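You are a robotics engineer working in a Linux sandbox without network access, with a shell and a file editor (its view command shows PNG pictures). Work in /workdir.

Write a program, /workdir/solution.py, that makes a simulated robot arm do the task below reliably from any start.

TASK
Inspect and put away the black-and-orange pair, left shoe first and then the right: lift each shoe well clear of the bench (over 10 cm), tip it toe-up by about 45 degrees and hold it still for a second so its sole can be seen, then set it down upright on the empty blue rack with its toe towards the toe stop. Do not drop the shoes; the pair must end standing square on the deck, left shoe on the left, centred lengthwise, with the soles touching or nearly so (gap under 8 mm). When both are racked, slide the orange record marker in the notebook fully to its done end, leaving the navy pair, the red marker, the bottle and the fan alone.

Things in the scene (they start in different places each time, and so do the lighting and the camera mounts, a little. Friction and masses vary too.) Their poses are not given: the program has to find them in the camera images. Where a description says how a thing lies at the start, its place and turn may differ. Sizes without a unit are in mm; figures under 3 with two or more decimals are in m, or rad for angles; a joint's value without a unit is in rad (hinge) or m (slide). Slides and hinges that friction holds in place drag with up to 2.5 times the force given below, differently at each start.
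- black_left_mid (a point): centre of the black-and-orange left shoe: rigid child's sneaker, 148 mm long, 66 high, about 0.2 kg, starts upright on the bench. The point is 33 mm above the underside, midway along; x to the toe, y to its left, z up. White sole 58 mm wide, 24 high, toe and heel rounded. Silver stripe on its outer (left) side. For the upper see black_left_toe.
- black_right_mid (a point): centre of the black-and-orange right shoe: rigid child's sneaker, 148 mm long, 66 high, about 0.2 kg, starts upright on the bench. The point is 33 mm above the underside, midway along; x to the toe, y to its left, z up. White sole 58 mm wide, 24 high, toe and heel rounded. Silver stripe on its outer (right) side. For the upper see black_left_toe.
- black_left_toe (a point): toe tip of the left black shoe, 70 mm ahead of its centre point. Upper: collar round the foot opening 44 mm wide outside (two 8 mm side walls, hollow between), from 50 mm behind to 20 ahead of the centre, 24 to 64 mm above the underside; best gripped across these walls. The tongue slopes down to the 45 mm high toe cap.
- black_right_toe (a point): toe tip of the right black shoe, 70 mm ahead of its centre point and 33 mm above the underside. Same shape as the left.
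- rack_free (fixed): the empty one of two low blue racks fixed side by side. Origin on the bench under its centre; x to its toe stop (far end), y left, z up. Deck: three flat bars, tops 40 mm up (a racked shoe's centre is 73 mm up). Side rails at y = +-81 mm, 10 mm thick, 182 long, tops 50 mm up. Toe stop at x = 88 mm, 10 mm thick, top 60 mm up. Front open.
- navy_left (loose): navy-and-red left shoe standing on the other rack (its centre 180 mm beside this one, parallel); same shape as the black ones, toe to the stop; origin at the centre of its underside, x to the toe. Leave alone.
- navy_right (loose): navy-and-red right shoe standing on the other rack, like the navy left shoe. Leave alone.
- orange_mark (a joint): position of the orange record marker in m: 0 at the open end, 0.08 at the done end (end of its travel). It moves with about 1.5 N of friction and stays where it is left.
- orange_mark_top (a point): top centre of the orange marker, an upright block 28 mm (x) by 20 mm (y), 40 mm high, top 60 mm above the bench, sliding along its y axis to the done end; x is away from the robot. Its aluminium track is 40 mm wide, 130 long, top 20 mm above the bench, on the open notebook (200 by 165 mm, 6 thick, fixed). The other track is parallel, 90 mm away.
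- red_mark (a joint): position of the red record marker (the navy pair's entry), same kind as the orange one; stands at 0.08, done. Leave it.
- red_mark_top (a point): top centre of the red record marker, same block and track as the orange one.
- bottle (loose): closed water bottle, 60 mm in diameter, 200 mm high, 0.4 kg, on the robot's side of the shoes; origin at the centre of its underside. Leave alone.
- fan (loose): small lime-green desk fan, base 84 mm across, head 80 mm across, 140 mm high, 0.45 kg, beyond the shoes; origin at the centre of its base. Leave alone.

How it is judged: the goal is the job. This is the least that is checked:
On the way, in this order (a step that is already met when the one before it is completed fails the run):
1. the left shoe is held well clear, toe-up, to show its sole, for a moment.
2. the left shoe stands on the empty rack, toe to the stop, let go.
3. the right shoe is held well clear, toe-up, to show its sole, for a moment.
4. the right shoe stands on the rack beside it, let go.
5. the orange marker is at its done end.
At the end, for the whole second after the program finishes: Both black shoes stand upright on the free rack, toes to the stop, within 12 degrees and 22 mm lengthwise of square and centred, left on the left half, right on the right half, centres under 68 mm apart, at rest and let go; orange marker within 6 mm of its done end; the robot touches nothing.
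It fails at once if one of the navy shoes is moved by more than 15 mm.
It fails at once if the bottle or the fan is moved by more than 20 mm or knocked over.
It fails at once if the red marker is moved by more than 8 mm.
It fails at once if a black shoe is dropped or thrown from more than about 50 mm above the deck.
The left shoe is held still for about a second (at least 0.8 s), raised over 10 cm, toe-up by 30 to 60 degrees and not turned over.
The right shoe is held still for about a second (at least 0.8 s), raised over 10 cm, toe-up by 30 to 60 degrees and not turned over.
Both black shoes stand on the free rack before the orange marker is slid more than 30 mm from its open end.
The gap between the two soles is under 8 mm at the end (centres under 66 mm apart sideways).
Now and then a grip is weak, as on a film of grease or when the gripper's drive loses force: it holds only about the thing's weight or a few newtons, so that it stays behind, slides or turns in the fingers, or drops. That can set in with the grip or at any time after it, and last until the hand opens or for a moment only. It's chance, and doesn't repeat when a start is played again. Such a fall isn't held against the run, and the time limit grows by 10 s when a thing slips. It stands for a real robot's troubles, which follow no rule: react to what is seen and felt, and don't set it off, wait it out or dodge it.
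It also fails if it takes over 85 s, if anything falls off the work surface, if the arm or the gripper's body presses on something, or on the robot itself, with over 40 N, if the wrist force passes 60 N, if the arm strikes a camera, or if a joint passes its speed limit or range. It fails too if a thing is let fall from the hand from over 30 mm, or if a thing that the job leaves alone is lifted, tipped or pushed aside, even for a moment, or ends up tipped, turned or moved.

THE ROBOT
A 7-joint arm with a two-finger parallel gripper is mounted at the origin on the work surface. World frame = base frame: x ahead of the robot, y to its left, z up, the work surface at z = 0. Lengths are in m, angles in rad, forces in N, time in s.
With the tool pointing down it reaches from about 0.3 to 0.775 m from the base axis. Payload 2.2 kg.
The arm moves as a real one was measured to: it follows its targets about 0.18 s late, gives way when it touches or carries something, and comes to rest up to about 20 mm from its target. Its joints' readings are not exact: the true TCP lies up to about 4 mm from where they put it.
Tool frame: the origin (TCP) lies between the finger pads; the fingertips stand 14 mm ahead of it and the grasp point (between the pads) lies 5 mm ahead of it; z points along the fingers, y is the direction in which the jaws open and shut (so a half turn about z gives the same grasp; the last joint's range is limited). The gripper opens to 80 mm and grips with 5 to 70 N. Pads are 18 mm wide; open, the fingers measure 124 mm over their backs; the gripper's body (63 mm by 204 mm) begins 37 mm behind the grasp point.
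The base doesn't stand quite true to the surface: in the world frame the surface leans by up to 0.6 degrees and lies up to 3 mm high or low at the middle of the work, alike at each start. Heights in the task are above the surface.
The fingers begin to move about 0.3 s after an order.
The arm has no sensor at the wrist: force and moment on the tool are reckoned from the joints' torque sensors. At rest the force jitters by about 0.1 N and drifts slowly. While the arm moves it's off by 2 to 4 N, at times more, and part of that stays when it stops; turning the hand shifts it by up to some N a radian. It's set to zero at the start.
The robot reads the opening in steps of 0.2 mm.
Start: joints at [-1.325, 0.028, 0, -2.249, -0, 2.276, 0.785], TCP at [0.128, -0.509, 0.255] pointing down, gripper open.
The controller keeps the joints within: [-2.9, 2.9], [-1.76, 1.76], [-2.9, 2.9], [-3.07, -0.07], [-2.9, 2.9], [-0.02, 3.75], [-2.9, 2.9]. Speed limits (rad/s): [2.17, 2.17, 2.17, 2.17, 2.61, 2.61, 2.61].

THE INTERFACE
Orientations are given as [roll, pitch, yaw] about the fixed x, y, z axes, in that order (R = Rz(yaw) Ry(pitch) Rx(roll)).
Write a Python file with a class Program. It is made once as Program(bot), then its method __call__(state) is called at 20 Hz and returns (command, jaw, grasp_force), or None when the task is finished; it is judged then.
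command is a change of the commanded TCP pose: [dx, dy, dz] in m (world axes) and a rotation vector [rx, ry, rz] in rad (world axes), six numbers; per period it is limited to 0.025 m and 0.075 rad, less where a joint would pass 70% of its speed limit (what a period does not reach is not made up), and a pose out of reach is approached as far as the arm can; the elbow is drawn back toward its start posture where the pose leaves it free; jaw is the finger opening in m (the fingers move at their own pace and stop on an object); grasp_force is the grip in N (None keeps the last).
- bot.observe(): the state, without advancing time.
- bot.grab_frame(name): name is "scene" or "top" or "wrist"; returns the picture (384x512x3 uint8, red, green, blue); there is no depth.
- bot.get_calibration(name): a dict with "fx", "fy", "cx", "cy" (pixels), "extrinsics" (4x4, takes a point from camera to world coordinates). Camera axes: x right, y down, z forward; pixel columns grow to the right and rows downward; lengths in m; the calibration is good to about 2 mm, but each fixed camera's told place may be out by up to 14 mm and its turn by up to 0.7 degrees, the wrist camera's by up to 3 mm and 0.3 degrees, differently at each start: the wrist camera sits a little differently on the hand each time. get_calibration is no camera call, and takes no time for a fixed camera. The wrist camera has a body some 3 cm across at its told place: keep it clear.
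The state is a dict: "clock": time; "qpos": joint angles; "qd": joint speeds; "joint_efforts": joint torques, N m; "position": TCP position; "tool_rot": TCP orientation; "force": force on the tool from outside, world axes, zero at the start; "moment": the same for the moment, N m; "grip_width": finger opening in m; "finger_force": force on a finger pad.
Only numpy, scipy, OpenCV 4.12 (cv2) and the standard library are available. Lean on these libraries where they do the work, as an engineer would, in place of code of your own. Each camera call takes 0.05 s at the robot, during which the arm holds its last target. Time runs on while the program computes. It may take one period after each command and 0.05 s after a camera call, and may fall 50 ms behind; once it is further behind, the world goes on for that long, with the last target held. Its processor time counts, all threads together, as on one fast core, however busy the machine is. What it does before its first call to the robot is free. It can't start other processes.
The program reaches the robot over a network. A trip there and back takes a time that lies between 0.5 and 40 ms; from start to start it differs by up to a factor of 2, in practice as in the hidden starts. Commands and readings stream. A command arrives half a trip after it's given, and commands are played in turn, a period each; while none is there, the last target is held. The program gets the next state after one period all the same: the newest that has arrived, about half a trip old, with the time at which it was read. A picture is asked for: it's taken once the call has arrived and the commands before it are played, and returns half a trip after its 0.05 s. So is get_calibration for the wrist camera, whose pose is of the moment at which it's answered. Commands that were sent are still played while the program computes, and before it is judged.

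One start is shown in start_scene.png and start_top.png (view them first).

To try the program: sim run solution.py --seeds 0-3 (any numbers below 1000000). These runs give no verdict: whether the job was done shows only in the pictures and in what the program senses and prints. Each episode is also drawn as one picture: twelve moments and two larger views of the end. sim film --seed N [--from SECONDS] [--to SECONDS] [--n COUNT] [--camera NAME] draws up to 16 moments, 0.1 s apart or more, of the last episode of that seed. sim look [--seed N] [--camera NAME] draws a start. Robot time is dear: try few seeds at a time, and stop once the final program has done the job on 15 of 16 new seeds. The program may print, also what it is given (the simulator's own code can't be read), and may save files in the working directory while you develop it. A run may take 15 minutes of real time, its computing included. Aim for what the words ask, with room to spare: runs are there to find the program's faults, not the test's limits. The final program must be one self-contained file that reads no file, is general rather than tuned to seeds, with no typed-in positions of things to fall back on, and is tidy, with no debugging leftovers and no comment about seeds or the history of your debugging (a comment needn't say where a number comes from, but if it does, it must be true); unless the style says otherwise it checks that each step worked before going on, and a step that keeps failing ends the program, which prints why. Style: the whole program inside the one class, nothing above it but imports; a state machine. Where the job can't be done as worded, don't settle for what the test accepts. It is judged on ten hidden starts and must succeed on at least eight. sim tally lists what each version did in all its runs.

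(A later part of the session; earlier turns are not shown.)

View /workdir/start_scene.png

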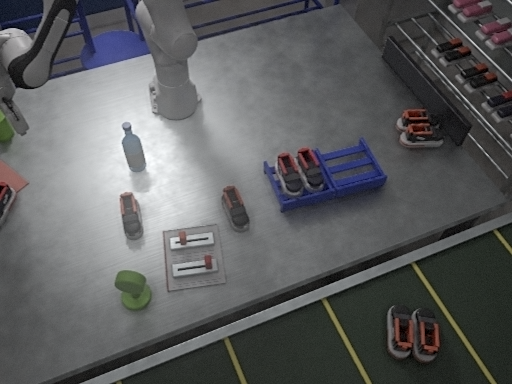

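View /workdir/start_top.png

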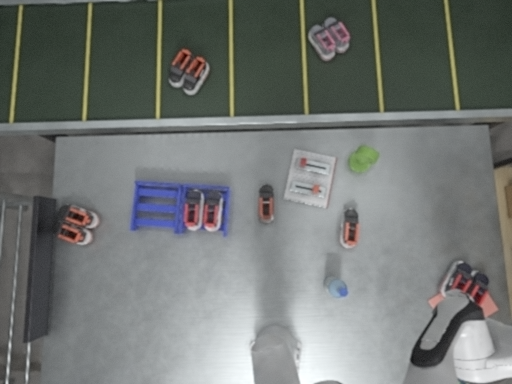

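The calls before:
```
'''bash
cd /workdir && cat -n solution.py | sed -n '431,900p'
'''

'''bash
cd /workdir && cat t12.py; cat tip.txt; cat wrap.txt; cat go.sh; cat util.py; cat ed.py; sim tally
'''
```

```text
   431	        template = self.draw(outline, size, step)
   432	        picture = colour(self.plan_view(view, pose, height, size + margin * step, step)[0])
   433	        try:
   434	            score, warp = cv2.findTransformECC(template, picture, np.float32([[1, 0, margin], [0, 1, margin]]),
   435	                                               cv2.MOTION_AFFINE, (3, 30, 1e-4), None, 5)
   436	        except cv2.error:
   437	            return pose, 0.0
   438	        middle = (np.array(template.shape[::-1]) - 1) / 2
   439	        shift = (warp @ np.r_[middle, 1] - middle - margin) * step
   440	        eye = view[1]["extrinsics"][:3, 3]
   441	        point = eye + (self.to_world(pose, [*shift, height]) - eye) / np.sqrt(abs(np.linalg.det(warp[:, :2])))
   442	        return np.r_[point[:2], point[2] - height, pose[3] + np.arctan2(warp[1, 0], warp[0, 0])], score
   443	
   444	    def locate_shoe(self, view, guess, reach=0.04, turn=0.3, ignore=()):
   445	        """Pose of the upright shoe near a guess, or None."""
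   446	        turns = np.arange(-turn, turn + 0.01, 0.1)
   447	        pose, _ = self.search(view, self.warmth, self.RIM, self.RIM_Z, guess, reach, turns, ignore=ignore)
   448	        for _ in range(2):
   449	            pose, score = self.refine(view, self.rim_colour, self.RIM, self.RIM_Z, pose, 0.0007)
   450	        return pose if score > 0.8 else None
   451	
   452	    def locate_lying(self, view, guess, reach, ignore):
   453	        """Pose of the middle of a shoe lying on its side and the side (+1 left) its collar is on, or None."""
   454	        matches = []
   455	        for sign in (1, -1):
   456	            outline = [(x0, x1, *sorted((sign * y0, sign * y1))) for x0, x1, y0, y1 in self.LYING]
   457	            pose, _ = self.search(view, self.upper_colour, outline, self.LYING_Z, guess, reach,
   458	                                  np.arange(-np.pi, np.pi, 0.1), ignore=ignore)
   459	            pose, score = self.search(view, self.upper_colour, outline, self.LYING_Z, pose, 0.006,
   460	                                      np.arange(-0.08, 0.09, 0.02), 0.001)
   461	            stripe, _ = self.plan_view(view, self.moved(pose, [-0.025, -sign * 0.021, 0]), self.LYING_Z,
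   462	                                       (0.018, 0.006), 0.001)
   463	            if score > 0.55 and np.median(self.warmth(stripe).max(0)) > 20:
   464	                matches.append((score, pose, sign))
   465	        return max(matches, key=lambda match: match[0])[1:] if matches else None
   466	
   467	    def stripe_contrast(self, view, shoe, sign):
   468	        """Brightness where the stripe would be on one side, over that of the wall above it."""
   469	        along, up = np.meshgrid(np.linspace(-0.009, 0.009, 10), np.arange(-0.005, 0.0151, 0.001))
   470	        wall = np.dstack([along - 0.018, np.full_like(along, sign * 0.022), 0.041 - 0.36 * along + up])
   471	        profile = self.sample(view, self.to_world(shoe, wall)).min(-1).mean(1)
   472	        return max(profile[i:i + 5].mean() / (profile[i + 9:i + 13].mean() + 5) for i in range(8))
   473	
   474	    def see_rim(self):
   475	        """A wrist picture of the held shoe, as its warmth and a mask of the rim's two bars."""
   476	        image, _ = self.wrist_view()
   477	        warm, red = (cv2.GaussianBlur(layer, (0, 0), 1) for layer in (self.warmth(image), image[..., 0]))
   478	        orange = warm > np.maximum(np.minimum(0.2 * red + 4, 14), 0.35 * cv2.dilate(warm, np.ones((9, 9))))
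   479	        orange[:, :int(self.lens["cx"]) - 70] = False
   480	        return warm, cv2.morphologyEx(np.uint8(orange), cv2.MORPH_OPEN, np.ones((11, 19)))
   481	
   482	    def measure_grasp(self, rim):
   483	        """The grasp and a picture column through each bar, or None: the rim's width gives its distance, row by row."""
   484	        warm, mask = rim
   485	        bars = np.zeros(mask.shape, bool)
   486	        for blob in self.blobs(mask, 150):
   487	            if blob[-50:].any():
   488	                bars |= blob
   489	        edges = np.array([bars.argmax(1), bars.shape[1] - 1 - bars[:, ::-1].argmax(1)])
   490	        rows = np.flatnonzero(bars.any(1) & (edges[1] - edges[0] > 120))
   491	        if len(rows) < 16:
   492	            return None
   493	        inward = np.array([1, -1])[:, None, None]
   494	        columns = np.clip(edges[:, rows, None] + inward * np.arange(-3, 9), 0, bars.shape[1] - 1)
   495	        slope = np.maximum(inward * np.gradient(warm, axis=1)[rows[:, None], columns], 0) ** 4 + 1e-6
   496	        left, right = (slope * columns).sum(-1) / slope.sum(-1)
   497	        ends = rows[[8, -1]]
   498	        left, right = (np.polyval(tuple(siegelslopes(edge[6:], rows[6:])), ends) for edge in (left, right))
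   499	        rays = np.column_stack([((left + right) / 2 - self.lens["cx"]) / self.lens["fx"],
   500	                                (ends - self.lens["cy"]) / self.lens["fy"], np.ones(2)])
   501	        depth = self.lens["fx"] * self.COLLAR_WIDTH / (right - left)
   502	        tip, back = ((rays * depth[:, None]) @ self.mount[:3, :3].T + self.mount[:3, 3])[:, ::2]
   503	        forward = (tip - back) / np.linalg.norm(tip - back)
   504	        grasp = [self.RIM_TIP - tip @ forward, self.RIM_Z - tip @ [forward[1], -forward[0]],
   505	                 np.arctan2(forward[1], forward[0])]
   506	        return np.array(grasp), (round(left[0]) + 15, round(right[0]) - 16)
   507	
   508	    def rim_tips(self, rim):
   509	        """The picture row at which each bar begins; it shifts some 3 rows for each millimetre of slip."""
   510	        below = int(self.lens["cy"])
   511	        return np.array([below + rim[1][below:, column].argmax() for column in self.rim_columns])
   512	
   513	    def locate_markers(self, view):
   514	        """Updates the notebook's pose; returns the orange and the red marker in its frame, or None."""
   515	        turns = np.arange(-0.36, 0.37, 0.012)
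   516	        notebook, score = self.search(view, self.darkness, self.SLOTS, 0.02, self.notebook, 0.035, turns, 0.001)
   517	        picture, points = self.plan_view(view, notebook, 0.04, (0.075, 0.07), 0.001)
   518	        warm = cv2.GaussianBlur(self.warmth(picture), (0, 0), 1)
   519	        blocks = self.blobs(cv2.morphologyEx(np.uint8(warm > 0.35 * warm.max()), cv2.MORPH_OPEN, np.ones((9, 9))), 300)
   520	        if score < 0.35 or len(blocks) < 2:
   521	            return None
   522	        blocks = sorted(blocks[:2], key=lambda blob: np.median((picture[..., 2] - picture[..., 1])[blob] / warm[blob]))
   523	        orange, red = (points[blob].mean(0) for blob in blocks)
   524	        across = (self.to_local(notebook, orange) + self.to_local(notebook, red))[0] / 2
   525	        self.notebook = self.moved(notebook, [across, self.to_local(notebook, red)[1] - 0.04, 0])
   526	        return self.to_local(self.notebook, np.array([orange, red]))
   527	
   528	    def read_bench(self, view):
   529	        """Rough poses of everything from the top picture; returns the two shoes, or None."""
   530	        picture, points = self.plan_view(view, np.array([0.5, 0.06, 0, 0]), 0.05, (0.32, 0.56), 0.002)
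   531	        blue, warm = (cv2.GaussianBlur(colour(picture), (0, 0), 1) for colour in (self.blueness, self.warmth))
   532	        racks = self.blobs(cv2.morphologyEx(np.uint8(blue > 28), cv2.MORPH_CLOSE, np.ones((5, 5))), 3000)
   533	        if not racks:
   534	            return None
   535	        guess = np.r_[points[racks[0]].mean(0)[:2], 0, 0]
   536	        self.rack, _ = self.search(view, self.blueness, self.RACK, self.RAIL_Z, guess, 0.12, np.arange(-0.5, 0.5, 0.04))
   537	        self.navy = max((self.moved(self.rack, [0, y, 0]) for y in (-0.18, 0.18)),
   538	                        key=lambda rack: blue[self.covers(rack, points, 0.09)].sum())
   539	        on_racks = self.covers(self.rack, points, 0.108) | self.covers(self.navy, points, 0.108)
   540	        warm = cv2.morphologyEx(warm, cv2.MORPH_TOPHAT, np.ones((41, 41)))
   541	        blue[on_racks] = warm[on_racks] = 0
   542	
   543	        lime = cv2.GaussianBlur(picture[..., 1] - (picture[..., 0] + picture[..., 2]) / 2, (0, 0), 1)
   544	        caps, fans = self.blobs(blue > 0.65 * blue.max(), 40), self.blobs(lime > 0.45 * lime.max(), 400)
   545	        if not caps or not fans:
   546	            return None
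   547	        self.bottle = np.r_[self.along_ray(view, points[caps[0]].mean(0), 0.193)[:2], 0, 0]
   548	        fan, _ = cv2.minEnclosingCircle(points[fans[0]][:, :2].astype(np.float32))
   549	        self.fan = np.r_[self.along_ray(view, np.r_[fan, 0.05], 0.06)[:2], 0, 0]
   550	
   551	        shoes = []
   552	        for level in (20, 8):       # glare washes the orange out
   553	            for blob in self.blobs(cv2.morphologyEx(np.uint8(warm > level), cv2.MORPH_CLOSE, np.ones((7, 7))), 300)[:4]:
   554	                guess = np.r_[points[blob].mean(0)[:2], 0, 0]
   555	                pose, score = self.search(view, self.warmth, self.RIM, self.RIM_Z, guess, 0.04,
   556	                                          np.arange(-np.pi, np.pi, 0.1))
   557	                if score > 0.65 and not any(self.covers(shoe, pose, 0.04) for shoe in shoes):
   558	                    shoes.append(pose)
   559	                if len(shoes) == 2:
   560	                    self.notebook = self.rough_notebook(warm, points, shoes)
   561	                    return shoes
   562	        return None
   563	
   564	    def rough_notebook(self, warm, points, shoes):
   565	        """The notebook's pose from the two warm spots, other than shoes, that its markers make."""
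   566	        for shoe in shoes:
   567	            warm[self.covers(shoe, points, (0.085, 0.04))] = 0
   568	        warm = cv2.GaussianBlur(warm, (0, 0), 4)
   569	        first = points.reshape(-1, 3)[warm.argmax()]
   570	        warm[np.abs(np.linalg.norm(points - first, axis=-1) - 0.112) > 0.025] = 0
   571	        orange, red = sorted([first, points.reshape(-1, 3)[warm.argmax()]], key=lambda marker: marker[1])
   572	        across = red - orange
   573	        yaw = np.arctan2(across[1], across[0]) - np.arctan2(0.07, np.sign(across[0]) * 0.09)
   574	        return np.r_[(orange + red)[:2] / 2, 0, yaw]
   575	
   576	    # ------------------------------------------------------------------ planning
   577	
   578	    def plan_grasp(self, shoe):
   579	        """The way to grip that keeps clearest of other things: (room, grasp, entry pose, gripping pose).
   580	
   581	        Where the hand does not fit squarely it comes in skewed, to shift the shoe first.
   582	        """
   583	        obstacles, options = self.obstacles(*self.shoes), []
   584	        away = shoe[:2] - self.bottle[:2]
   585	        away *= 0.025 / np.linalg.norm(away) * (np.linalg.norm(away) < 0.17)
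   586	        for skew in (0, 0.25, -0.25, 0.45, -0.45, 0.64, -0.64):
   587	            for x, lean in ((-0.008, 0), (0.0, 0), (-0.016, 0), (-0.005, -0.16), (-0.012, -0.28), (-0.008, 0.16)):
   588	                grasp = np.array([x, self.GRIP_Z[self.side], lean])
   589	                end = self.holding_pose(shoe, grasp) + [0, 0, 0, skew, 0, 0]
   590	                entry = np.r_[end[:2] + away, self.TRAVEL_Z - 0.02, end[3:]]
   591	                room = self.clearance(np.linspace(entry, end, 6), obstacles)
   592	                merit = min(room, 0.02) - 0.015 * (abs(lean) + abs(skew)) - 0.2 * abs(x + 0.008)
   593	                options.append((merit, room, grasp, entry, end))
   594	            best = max(options, key=lambda option: option[0])[1:]
   595	            if skew == 0 and best[0] > 0.009:
   596	                break
   597	        return best
   598	
   599	    def plan_shift(self, shoe):
   600	        """The short level move of a shoe in a skewed grip that leaves most room for a square one."""
   601	        obstacles, options = self.obstacles(self.side), []
   602	        square = self.holding_pose(shoe, self.grasp)
   603	        for length in (0.03, 0.045, 0.06):
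   604	            for angle in np.arange(0, 2 * np.pi, np.pi / 6):
   605	                shift = length * np.array([np.cos(angle), np.sin(angle), 0, 0, 0, 0])
   606	                after = self.clearance([square + shift, self.goal + shift], obstacles, self.grasp)
   607	                on_the_way = self.clearance(self.goal + shift / 2, obstacles) + 0.012
   608	                options.append((min(after, on_the_way, 0.028) - 0.05 * length, shift))
   609	        return max(options, key=lambda option: option[0])[1]
   610	
   611	    def slot(self):
   612	        """Where the present shoe is to stand: the left by the rack's middle, the right beside the left."""
   613	        if self.side == "left":
   614	            return self.moved(self.rack, [self.aim[0], self.PAIR_SPACING / 2, self.DECK_Z])
   615	        across = self.to_local(self.rack, self.shoes["left"])[1] - self.PAIR_SPACING
   616	        return self.moved(self.rack, self.aim + [0, across, self.DECK_Z])
   617	
   618	    def spots(self):
   619	        """Points all over the bench within easy reach, and how much free bench lies around each."""
   620	        x, y = (axis.ravel() for axis in np.meshgrid(np.arange(0.2, 0.68, 0.02), np.arange(-0.42, 0.5, 0.02)))
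   621	        points = np.column_stack([x, y, 0 * x])[np.abs(np.hypot(x, y) - 0.52) < 0.16]
   622	        return points, self.distance(points, self.obstacles(self.side))
   623	
   624	    def free_spot(self, wanted_room):
   625	        """The nearest place on the bench to put the held shoe, with some room around it."""
   626	        here, obstacles = self.held_shoe(), self.obstacles(self.side)
   627	        points, room = self.spots()
   628	        cost = np.linalg.norm(points[:, :2] - here[:2], axis=1) + 10 * np.maximum(wanted_room - room, 0)
   629	        for point in points[np.argsort(cost)]:
   630	            spot = np.r_[point, here[3]]
   631	            if self.clearance(self.holding_pose(spot, self.grasp), obstacles, self.grasp) > 0.025:
   632	                return spot
   633	        raise self.Failure("no room to put the shoe down")
   634	
   635	    def show_poses(self, spot):
   636	        """The hand's poses before and after tipping the held shoe at a spot."""
   637	        tipped = self.holding_pose(spot, self.grasp, self.SHOW_TILT)
   638	        return np.r_[tipped[:4], self.grasp[2], 0], tipped
   639	
   640	    def plan_show(self, start):
   641	        """A spot over open bench, on the way to the rack, where the arm can easily tip the shoe."""
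   642	        obstacles = self.obstacles(self.side)
   643	        end = self.raised(self.holding_pose(self.slot(), self.grasp), self.CARRY_Z - self.DECK_Z)
   644	        points, room = self.spots()
   645	        risk = 30 * np.maximum(0.13 - room, 0)
   646	        options = []
   647	        # Tipping across the arm's plane keeps the wrist away from its straight, singular pose.
< truncated lines 218-223 >
...= len(options) + 4
   654	            for index in np.argsort(cost)[:120:3]:
   655	                level, tipped = self.show_poses(spots[index])
   656	                if self.clearance(np.linspace(level, tipped, 3), obstacles, self.grasp) < 0.035:
   657	                    continue
   658	                _, joints = self.pace(self.state["qpos"], start, level, self.CARRY_SPEED)
   659	                tipping, joints = self.pace(joints, level, tipped, self.CARRY_SPEED)
   660	                if (joints < self.JOINT_RANGE[0] + 0.12).any() or (joints > self.JOINT_RANGE[1] - 0.12).any():
   661	                    continue
   662	                detours = sum(self.clearance(np.linspace(level, other, 12)[:-1], obstacles, self.grasp) < 0.02
   663	                              for other in (start, end))
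   664	                options.append((cost[index] + 2 * tipping[-1] + 2.5 * detours + 2 * (joints[5] > 2.95), spots[index]))
   665	                if len(options) == wanted:
   666	                    break
   667	        if not options:
   668	            raise self.Failure("no room to show the shoe")
   669	        return min(options, key=lambda option: option[0])[1]
   670	
   671	    def plan_push(self, marker):
   672	        """Starting pose for the closed fingers behind the marker, clearest of other things along the push."""
   673	        obstacles, options = self.obstacles("tracks", "notebook"), []
   674	        way = np.r_[self.to_world(self.notebook, [0, 1, 0]) - self.notebook[:3], 0, 0, 0]
   675	        behind = self.to_world(self.notebook, [marker[0], marker[1] - 0.035, 0.052])
   676	        for turn in np.pi / 4 * np.arange(-2, 4):
   677	            for tilt in (0, -0.25, 0.25):
   678	                start = np.r_[behind, self.notebook[3] + turn, tilt, 0]
   679	                room = self.clearance([self.raised(start, 0.08), start, start + way * (0.055 - marker[1])], obstacles)
   680	                options.append((min(room, 0.035) - 0.002 * abs(turn) - 0.008 * abs(tilt), room, start))
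   681	        return *max(options, key=lambda option: option[0])[1:], way[:3]
   682	
   683	    # -------------------------------------------------------------------- states
   684	
   685	    def survey(self):
   686	        self.unnamed = self.read_bench(self.top_view())
   687	        if self.unnamed is None:
   688	            self.retry("the top camera does not show everything")
   689	            yield from self.wait(0.2)
   690	            return "survey"
   691	        self.unnamed.sort(key=lambda shoe: shoe[1])
   692	        return "tell_apart"
   693	
   694	    def tell_apart(self):
   695	        """Looks at the shoes from the side until a stripe shows; it marks the outer side."""
   696	        for index, sign in ((0, 1), (1, 1), (1, -1), (0, -1)):
   697	            shoe = self.unnamed[index]
   698	            view = yield from self.look_at(shoe, [-0.015, 0, 0.05], -sign * 0.45)
   699	            seen = self.locate_shoe(view, shoe)
   700	            if seen is None:
   701	                continue
   702	            top_camera_error = seen[:2] - shoe[:2]
   703	            for thing in (*self.unnamed, self.bottle, self.fan, self.notebook, self.rack, self.navy):
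   704	                thing[:2] += top_camera_error
   705	            if self.stripe_contrast(view, seen, sign) > 1.5:
   706	                names = ("left", "right") if sign > 0 else ("right", "left")
   707	                self.shoes = dict(zip(names, (seen, self.unnamed[1 - index])))
   708	                return "find_bottle"
   709	        self.retry("no stripe is seen")
   710	        return "tell_apart"
   711	
   712	    def find_bottle(self):
   713	        """Takes a close look at the bottle if the hand will have to work next to it."""
   714	        if min(np.linalg.norm(shoe[:2] - self.bottle[:2]) for shoe in self.shoes.values()) < 0.18:
   715	            view = yield from self.look_at(self.bottle, [0, 0, 0.2], keep_yaw=True)
   716	            picture, points = self.plan_view(view, self.bottle, 0.195, (0.05, 0.05), 0.001)
   717	            blue = cv2.GaussianBlur(self.blueness(picture), (0, 0), 2)
   718	            caps = self.blobs(blue > max(0.7 * blue.max(), 12), 300)
   719	            if not caps:
   720	                self.retry("the bottle's cap is not seen")
   721	                return "find_bottle"
   722	            self.bottle[:2] = points[caps[0]].mean(0)[:2]
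   723	        return "find_rack"
   724	
   725	    def find_rack(self):
   726	        view = yield from self.look_at(self.rack, [-0.02, 0, self.DECK_Z])
   727	        turns = np.arange(-0.12, 0.13, 0.04)
   728	        pose, _ = self.search(view, self.blueness, self.RACK, self.RAIL_Z, self.rack, 0.04, turns)
   729	        pose, score = self.refine(view, self.blueness, self.RACK, self.RAIL_Z, pose, 0.0015)
   730	        if score < 0.7:
   731	            self.retry("the rack is not seen clearly")
   732	            return "find_rack"
   733	        self.navy = self.moved(pose, self.to_local(self.rack, self.navy))
   734	        self.rack = pose
   735	        return "find_shoe"
   736	
   737	    def find_shoe(self):
   738	        shoe = self.shoes[self.side]
   739	        view = yield from self.look_at(shoe, [-0.02, 0, self.RIM_Z])
   740	        seen = self.locate_shoe(view, shoe)
   741	        if seen is None:
   742	            self.retry(f"the {self.side} shoe is not where it was")
   743	            return "search_shoe"
   744	        self.shoes[self.side] = seen
   745	        return "grip"
   746	
   747	    def search_shoe(self):
   748	        """Looks for a fallen shoe around the place where it was last known."""
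   749	        last = np.r_[self.shoes[self.side][:2], 0, 0]
   750	        ignore = [(self.navy, 0.08)] + [(shoe, (0.07, 0.027)) for side, shoe in self.shoes.items() if side != self.side]
   751	        for offset in ((0, 0), (0, 0.14), (0.1, 0), (0, -0.14), (-0.08, 0)):
   752	            centre = self.moved(last, [*offset, 0])
   753	            if not 0.3 < np.linalg.norm(centre) < 0.78:
   754	                continue
   755	            view = yield from self.look_at(centre, [0, 0, self.RIM_Z], keep_yaw=True)
   756	            for level in (0, self.DECK_Z):
   757	                seen = self.locate_shoe(view, self.raised(centre, level), 0.12, np.pi, ignore)
   758	                if seen is not None and np.linalg.norm(seen[:2]) < 0.78:
   759	                    self.shoes[self.side] = np.r_[seen[:3], self.easy_yaw(seen, seen[3])]
   760	                    return "grip" if np.linalg.norm((seen - centre)[:2]) < 0.06 else "find_shoe"
   761	            lying = self.locate_lying(view, centre, 0.12, ignore)
   762	            if lying and self.covers(self.rack, lying[0], 0.09):
   763	                lying = self.locate_lying(view, self.raised(lying[0], self.DECK_Z), 0.03, ignore)
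   764	            if lying:
   765	                self.shoes[self.side], self.collar_side = lying
   766	                self.retry(f"the {self.side} shoe lies on its side")
   767	                return "roll_shoe" if np.linalg.norm((lying[0] - centre)[:2]) < 0.05 else "search_shoe"
   768	        raise self.Failure(f"the {self.side} shoe is not found upright or on its side")
   769	
   770	    def roll_shoe(self):
   771	        """Rolls a lying shoe upright: presses on the edge of its sole and draws that over."""
   772	        shoe, sign, obstacles = self.shoes[self.side], self.collar_side, self.obstacles(self.side)
   773	        footprint = self.to_world(shoe, [(x, -sign * y, 0) for x in (-0.045, 0, 0.045) for y in (0, 0.06)])
   774	        self.jaw = 0.0
   775	        draw = np.r_[self.to_world(shoe, [0, -sign * 0.105, 0]) - shoe[:3], 0, 0, 0]
   776	        starts = [np.r_[self.to_world(shoe, [-0.003, -sign * 0.016, self.LYING_Z + 0.035]),
   777	                        self.easy_yaw(shoe, shoe[3] + turn), 0, 0] for turn in np.arange(4) * np.pi / 2]
   778	        starts = [start for start in starts
   779	                  if self.clearance(np.linspace(start, start + draw, 4) - [0, 0, 0.03, 0, 0, 0], obstacles) > 0.012]
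   780	        if not starts or self.distance(footprint, obstacles).min() < 0.036:
   781	            return "move_lying_shoe"
   782	        start = min(starts, key=lambda pose: abs(pose[3] - self.goal[3]))
   783	        yield from self.move(np.r_[start[:2], self.TRAVEL_Z - 0.02, start[3:]])
   784	        yield from self.move(start, 0.25, (1, 1, 0))
   785	        yield from self.settle(0.003, 0.8)
   786	        if (yield from self.feel([0, 0, -1], 0.06, 0.04, 4.5)):
   787	            yield from self.move(self.raised(self.goal, -0.012), servo=(0, 0, 0))
   788	            yield from self.move(self.goal + draw, 0.12, (0, 0, 0))
   789	            yield from self.wait(0.25)
   790	            self.shoes[self.side] = self.moved(shoe, [0, -sign * 0.06, 0])
   791	        yield from self.travel(self.raised(self.goal, self.TRAVEL_Z - self.goal[2]))
   792	        self.jaw = self.OPEN
   793	        return "search_shoe"
   794	
   795	    def move_lying_shoe(self):
   796	        """Takes a lying shoe, across sole and rim, to where there is room to roll it."""
   797	        shoe, obstacles = self.shoes[self.side], self.obstacles(self.side, "rack", "notebook")
   798	        self.jaw, self.grasp = 0.08, np.array([0, 0.045, 0])
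   799	        ends = [np.r_[self.to_world(shoe, [-0.012, 0, self.grasp[1]]), self.easy_yaw(shoe, shoe[3] + turn), 0, 0]
   800	                for turn in (0, np.pi)]
   801	        ends = [end for end in ends if self.clearance([end, self.raised(end, 0.08)], obstacles) > 0.003]
   802	        if not ends:
   803	            raise self.Failure(f"no room for the hand at the lying {self.side} shoe")
   804	        end = min(ends, key=lambda pose: abs(pose[3] - self.goal[3]))
   805	        yield from self.move(np.r_[end[:2], self.TRAVEL_Z - 0.02, end[3:]])
   806	        yield from self.move(self.raised(end, 0.04), 0.3, (1, 1, 0))
   807	        yield from self.settle(0.002, 1.0)
   808	        yield from self.move(end, 0.08, (1, 1, 0))
   809	        yield from self.wait(0.2)
   810	        self.jaw = 0.0
   811	        yield from self.wait(0.65)
   812	        if self.state["grip_width"] > 0.052:
   813	            self.holding, self.least_force = True, 0.0
   814	            yield from self.move(self.raised(end, self.CARRY_Z - shoe[2]), 0.25)
   815	            yield from self.lower_onto(self.free_spot(0.125))
   816	        yield from self.release(0.08)
   817	        return "search_shoe"
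   818	
   819	    def grip(self):
   820	        shoe = self.shoes[self.side]
   821	        gap = min(self.distance(self.to_world(shoe, [0, y, 0.05]), self.obstacles(self.side, "rack", "navy rack"))
   822	                  for y in (-0.015, 0.015))
   823	        self.jaw = np.clip(self.COLLAR_WIDTH + gap - self.FINGERTIP, self.COLLAR_WIDTH + 0.005, self.OPEN)
   824	        room, self.grasp, entry, end = self.plan_grasp(shoe)
   825	        if room < 0:
   826	            raise self.Failure(f"no room for the hand at the {self.side} shoe")
   827	        in_line = abs(self.to_local(end[:4], self.goal)[1]) < 0.025 and abs(end[3] - self.goal[3]) < 0.3
   828	        if not in_line or self.clearance(np.linspace(self.goal, end, 8), self.obstacles(*self.shoes)) < 0.03:
   829	            yield from self.move(entry)
   830	        if self.jaw < self.OPEN:
   831	            yield from self.move(self.raised(end, 0.035), 0.3)
   832	            yield from self.settle(0.0015)
   833	            yield from self.move(end, 0.06, (1, 1, 0))
   834	        else:
   835	            yield from self.move(end, 0.3 if room > 0.02 else 0.16, (1, 1, 0))
   836	        if (yield from self.settle(0.003, 1.3)) > 0.008:
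   837	            self.retry("the fingers do not get round the collar")
   838	            return "find_shoe"
   839	
   840	        self.lifted = end + (entry - end) * (self.CARRY_Z - shoe[2]) / (entry - end)[2]
   841	        self.jaw = 0.0
   842	        yield from self.wait(self.PERIOD)
   843	        closing = self.state["clock"]
   844	        skewed = abs(end[3] - shoe[3]) > 0.1
   845	        if not skewed and self.side not in self.shown:
   846	            self.show_spot = self.plan_show(self.lifted)
   847	        while self.state["finger_force"] < 0.8 * self.GRIP_FORCE and self.state["clock"] < closing + 1.3:
   848	            yield from self.wait(self.PERIOD)
   849	        yield from self.wait(0.1)
   850	        if skewed:
   851	            return "shift_shoe"
   852	        rim = self.see_rim()
   853	        measured = self.measure_grasp(rim)
   854	        if measured is None or not -0.003 < self.state["grip_width"] - self.COLLAR_WIDTH < 0.001:
   855	            self.retry("the collar is not square between the fingers")
   856	            yield from self.release(self.OPEN)
   857	            return "find_shoe"
   858	        seen, self.rim_columns = measured
   859	        self.rim_rows, self.picked_from = self.rim_tips(rim), shoe
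   860	        self.grasp[:2] += np.clip(seen[:2] - self.grasp[:2], -0.007, 0.007)
   861	        self.holding, self.least_force = True, 0.5 * self.GRIP_FORCE
   862	        return "lift"
   863	
   864	    def shift_shoe(self):
   865	        """Moves a shoe just off the bench, away from whatever is in the hand's way."""
   866	        self.retry(f"the {self.side} shoe stands too close to something")
   867	        shift = self.plan_shift(self.shoes[self.side])
   868	        end = self.goal + shift
   869	        yield from self.move(self.raised(end, 0.008), 0.1)
   870	        yield from self.move(end, servo=(0, 0, 0))
   871	        yield from self.wait(0.1)
   872	        self.shoes[self.side] = self.shoes[self.side] + shift[:4]
   873	        yield from self.release(self.OPEN)
   874	        return "find_shoe"
   875	
   876	    def grip_unchanged(self, rim):
   877	        return np.abs(self.rim_tips(rim) - self.rim_rows).min() <= 8
   878	
   879	    def check_grip(self):
   880	        if not self.grip_unchanged(self.see_rim()):
   881	            raise self.Slip("it has moved in the fingers")
   882	
   883	    def lift(self):
   884	        yield from self.move(self.lifted, 0.25)
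   885	        self.check_grip()
   886	        return self.after_lift()
   887	
   888	    def after_lift(self):
   889	        return "place" if self.side in self.shown else "show"
   890	
   891	    def show(self):
   892	        level, tipped = self.show_poses(self.show_spot)
   893	        yield from self.carry(level)
   894	        self.check_grip()
   895	        yield from self.move(tipped)
   896	        yield from self.wait(0.45)
   897	        self.check_grip()
   898	        yield from self.wait(1.1)
   899	        self.check_grip()
   900	        tilt = np.arcsin(self.tool_frame()[2, 0]) - self.grasp[2]
```

```text
from util import *
from solution import Program
P=Program.__new__(Program);o=[]
W=[r for r in load('19263_591') if r[0]=='wrist' and r[1]['clock']>20];W=[W[0],W[4]]+[r for r in load('17943_23') if r[0]=='wrist' and r[1]['clock']>32][:2]
for w in W:
  v=(w[2].astype('f4'),w[3]);g=np.array([.45,.45,.04,0])
  o.append(P.upper_colour(P.plan_view(v,g,.055,(.19,.19),.001)[0])*255)
  for z in(0,.04):
    g[2]=z
    for sign in(1,-1):
      out=[(x0,x1,*sorted((sign*y0,sign*y1))) for x0,x1,y0,y1 in P.LYING]
      print(z,sign,P.search(v,P.upper_colour,out,.055,g,.12,np.arange(-np.pi,np.pi,.1),ignore=[(np.array([.46,.29,0,0]),.08)]))
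    print(P.locate_lying(v,g,.12,[(np.array([.46,.29,0,0]),.08)]))
cv2.imwrite('m.png',np.uint8(np.hstack(o)))
    MAX_TRIES = 12
    def lift(s):
        s.n = getattr(s, "n", 0) + 1
        if s.n > 3 or s.state["clock"] > 70: return "done"
        yield from s.move(s.lifted, .25)
        out = -np.sign(s.to_local(s.rack, s.navy)[1])
        if s.n == 2:
            spot = s.moved(s.rack, [-0.02, out*0.097, 0.11])
            yield from s.carry(s.holding_pose(spot, s.grasp)); yield from s.settle(.003)
            s.holding = False; s.jaw = .08
        else:
            yield from s.carry(s.holding_pose(np.array([.40, -.0, .15, 1.6]), s.grasp))
            for c in s.move(s.raised(s.holding_pose(s.slot(), s.grasp), .095), s.CARRY_SPEED):
                if s.goal[1] > 0.314: s.holding = False; s.jaw = 0.05
                yield c
            s.jaw = .08
        s.shoes[s.side] = s.held_shoe()
        yield from s.wait(.7)
        s.say("   TIPPED")
        return "search_shoe"
    def locate_lying(s, *a):
        p = Base.locate_lying(s, *a); s.say(f"   lying {p}"); return p


import pickle, time, os
Base = Program
class Program(Base):
    def __init__(s, bot):
        np.set_printoptions(precision=4, suppress=True, linewidth=200)
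        s.tag = f"{int(time.time())%100000}_{np.random.default_rng().integers(1000)}"
        s.f = open(f"/workdir/d/{s.tag}.pk", "wb"); print("TAG", s.tag)
        super().__init__(bot)
    def dump(s, *x):
        pickle.dump(x, s.f); s.f.flush()
    def say(s, t):
        s.dump("say", s.state["clock"], str(t)); super().say(t)
    def __call__(s, st):
        out = super().__call__(st)
        s.dump("st", st, s.goal, out)
        return out
    def wrist_view(s):
        v = super().wrist_view(); s.dump("wrist", s.state, v[0].astype("u1"), v[1]); return v
    def top_view(s):
        v = super().top_view(); s.dump("top", s.state, v[0].astype("u1"), v[1]); return v
    def locate_shoe(s, *a, **k):
        p = super().locate_shoe(*a, **k); s.say(f"   shoe {p}" + (f" in rack {s.to_local(s.rack,p)} {p[3]-s.rack[3]:.3f}" if p is not None and s.covers(s.rack,p,.1) else "")); return p
    def measure_grasp(s, r):
        p = super().measure_grasp(r); s.say(f"   measured {p and p[0]} w {s.state['grip_width']:.4f} f {s.state['finger_force']:.0f}"); return p
    def grip_unchanged(s, r):
        d = s.rim_tips(r) - s.rim_rows
        if abs(d).max() > 3: s.say(f"   tips {d}")
        return super().grip_unchanged(r)
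    def stripe_contrast(s, *a):
        p = super().stripe_contrast(*a); s.say(f"   stripe {a[2]} {p:.2f}"); return p
    def plan_grasp(s, sh):
        p = super().plan_grasp(sh); s.say(f"   plan room {p[0]:.3f} {p[1]} skew {p[3][3]-sh[3]:.2f} jaw {s.jaw:.3f} rack {s.rack}"); return p
    def locate_markers(s, v):
        p = super().locate_markers(v); s.say(f"   markers {None if p is None else p[:,:2].ravel()}"); return p
    def plan_push(s, m):
        p = super().plan_push(m); s.say(f"   push {p[:2]}"); return p
    def release(s, o):
        s.say(f"   release at {s.to_local(s.rack, s.held_shoe())} err {(s.state['position']-s.goal[:3])*1000}")
        yield from super().release(o)
cat solution.py wrap.txt > dev.py; sim run dev.py --seeds $1 > last.log 2>&1; cat last.log >> all.log
grep -v "grasp \[.*w 0.043. f 50" last.log | grep -vE " s  (survey|tell_apart|find_bottle|find_rack|find_shoe|check_rack|slide_marker|lift)$|printed:|   shoe \[[^i]*$" | sed 's/ rack \[[^]]*\]$//; s/(forces smoothed.*limit)//; s/shoe \[.*in rack/in rack/'
import cv2,numpy as np,pickle
np.set_printoptions(precision=4,suppress=True,linewidth=200)
def proj(c,P):
    E=c['extrinsics'];q=(P-E[:3,3])@E[:3,:3]
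    return np.stack([q[...,0]/q[...,2]*c['fx']+c['cx'],q[...,1]/q[...,2]*c['fy']+c['cy']],-1)
def back(c,u,v,z):
    E=c['extrinsics'];d=E[:3,:3]@[(u-c['cx'])/c['fx'],(v-c['cy'])/c['fy'],1]
    return E[:3,3]+d*(z-E[2,3])/d[2]
def rect(img,c,x,y,yaw,z,hx,hy,res,grid=.01):
    a,b=np.meshgrid(np.arange(hx,-hx,-res),np.arange(hy,-hy,-res),indexing='ij')
    P=np.stack([x+a*np.cos(yaw)-b*np.sin(yaw),y+a*np.sin(yaw)+b*np.cos(yaw),a*0+z],-1)
    uv=proj(c,P).astype('f4');o=cv2.remap(np.ascontiguousarray(img[:,:,::-1]),uv[...,0],uv[...,1],cv2.INTER_CUBIC)
    if grid:
      for g in np.arange(-20,21)*grid:
       for h in np.arange(-20,21)*grid:
        cv2.circle(o,(int(round((hy-g)/res)),int(round((hx-h)/res))),1,(0,255,255) if abs(g*h)<1e-9 else (0,255,0),-1)
    return o
def load(tag):
    import glob
    f=open(glob.glob(f'/workdir/d/*{tag}*.pk')[0],'rb');o=[]
    try:
        while 1:o.append(pickle.load(f))
    except Exception:return o
def sheet(tag,name='m.png',cols=5,sc=.75,t0=0,t1=999):
    I=[]
    for r in load(tag):
        if r[0] in('wrist','top') and t0<=r[1]['clock']<=t1:
            i=cv2.resize(r[2][:,:,::-1],None,fx=sc,fy=sc,interpolation=cv2.INTER_AREA);cv2.putText(i,f"{len(I)} t={r[1]['clock']:.1f}",(4,16),0,.55,(0,255,255),1);I.append(i)
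    while len(I)%cols:I.append(I[0]*0)
    cv2.imwrite(name,np.vstack([np.hstack(I[i:i+cols]) for i in range(0,len(I),cols)]))
def trace(tag,t0,t1,k=1):
    for r in [r for r in load(tag) if r[0]=='st' and t0<=r[1]['clock']<=t1][::k]:
        s=r[1];print(f"{s['clock']:.2f}",r[2][:3],((s['position']-r[2][:3])*1000).round(1),s['force'].round(1),f"w{s['grip_width']*1000:.1f} f{s['finger_force']:.1f}")
class U(pickle.Unpickler):
    def find_class(s,m,n):
        return Exception if 'Slip' in n else super().find_class(m,n)
def load(tag):
    import glob
    f=open(glob.glob(f'/workdir/d/*{tag}*.pk')[0],'rb');o=[]
    try:
        while 1:o.append(U(f).load())
    except Exception as e:
        if not isinstance(e,EOFError):print(repr(e))
        return o
s=open('solution.py').read()
def rep(a,b):
    global s
    assert s.count(a)==1,(s.count(a),a)
    s=s.replace(a,b)
def between(a,b,new):
    global s
    i=s.index(a);j=s.index(b,i);s=s[:i]+new+s[j:]
def save(): open('solution.py','w').write(s)
version 1, probe.py: 2 runs, on seeds 1-2; peak wrist force 1 N, highest fall 0 mm, largest shift of a thing to be left alone 0 mm
version 2, dev.py: 1 runs, on seeds 1; peak wrist force 15 N, highest fall 0 mm, largest shift of a thing to be left alone 0 mm
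version 3, dev.py: 1 runs, on seeds 39; peak wrist force 14 N, highest fall 4 mm, largest shift of a thing to be left alone 0 mm
version 4, dev.py: 4 runs, on seeds 2,19,28,39; peak wrist force 20 N, highest fall 16 mm, largest shift of a thing to be left alone 0 mm
version 5, dev.py: 4 runs, on seeds 20,31,36,39; peak wrist force 13 N, highest fall 0 mm, largest shift of a thing to be left alone 0 mm
version 6, dev.py: 6 runs, on seeds 100-105; peak wrist force 13 N, highest fall 16 mm, largest shift of a thing to be left alone 0 mm
version 7, devdrop.py: 3 runs, on seeds 200-202; peak wrist force 9 N, highest fall 117 mm, largest shift of a thing to be left alone 0 mm
version 8, devtip.py: 1 runs, on seeds 200; peak wrist force 10 N, highest fall 63 mm, largest shift of a thing to be left alone 0 mm
version 9, devtip.py: 1 runs, on seeds 13; peak wrist force 11 N, highest fall 69 mm, largest shift of a thing to be left alone 0 mm
version 10, devtip.py: 1 runs, on seeds 13; peak wrist force 2 N, highest fall 0 mm, largest shift of a thing to be left alone 0 mm
version 11, devtip.py: 1 runs, on seeds 201; peak wrist force 3 N, highest fall 23 mm, largest shift of a thing to be left alone 2 mm
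The program as it stands hasn't run.
```

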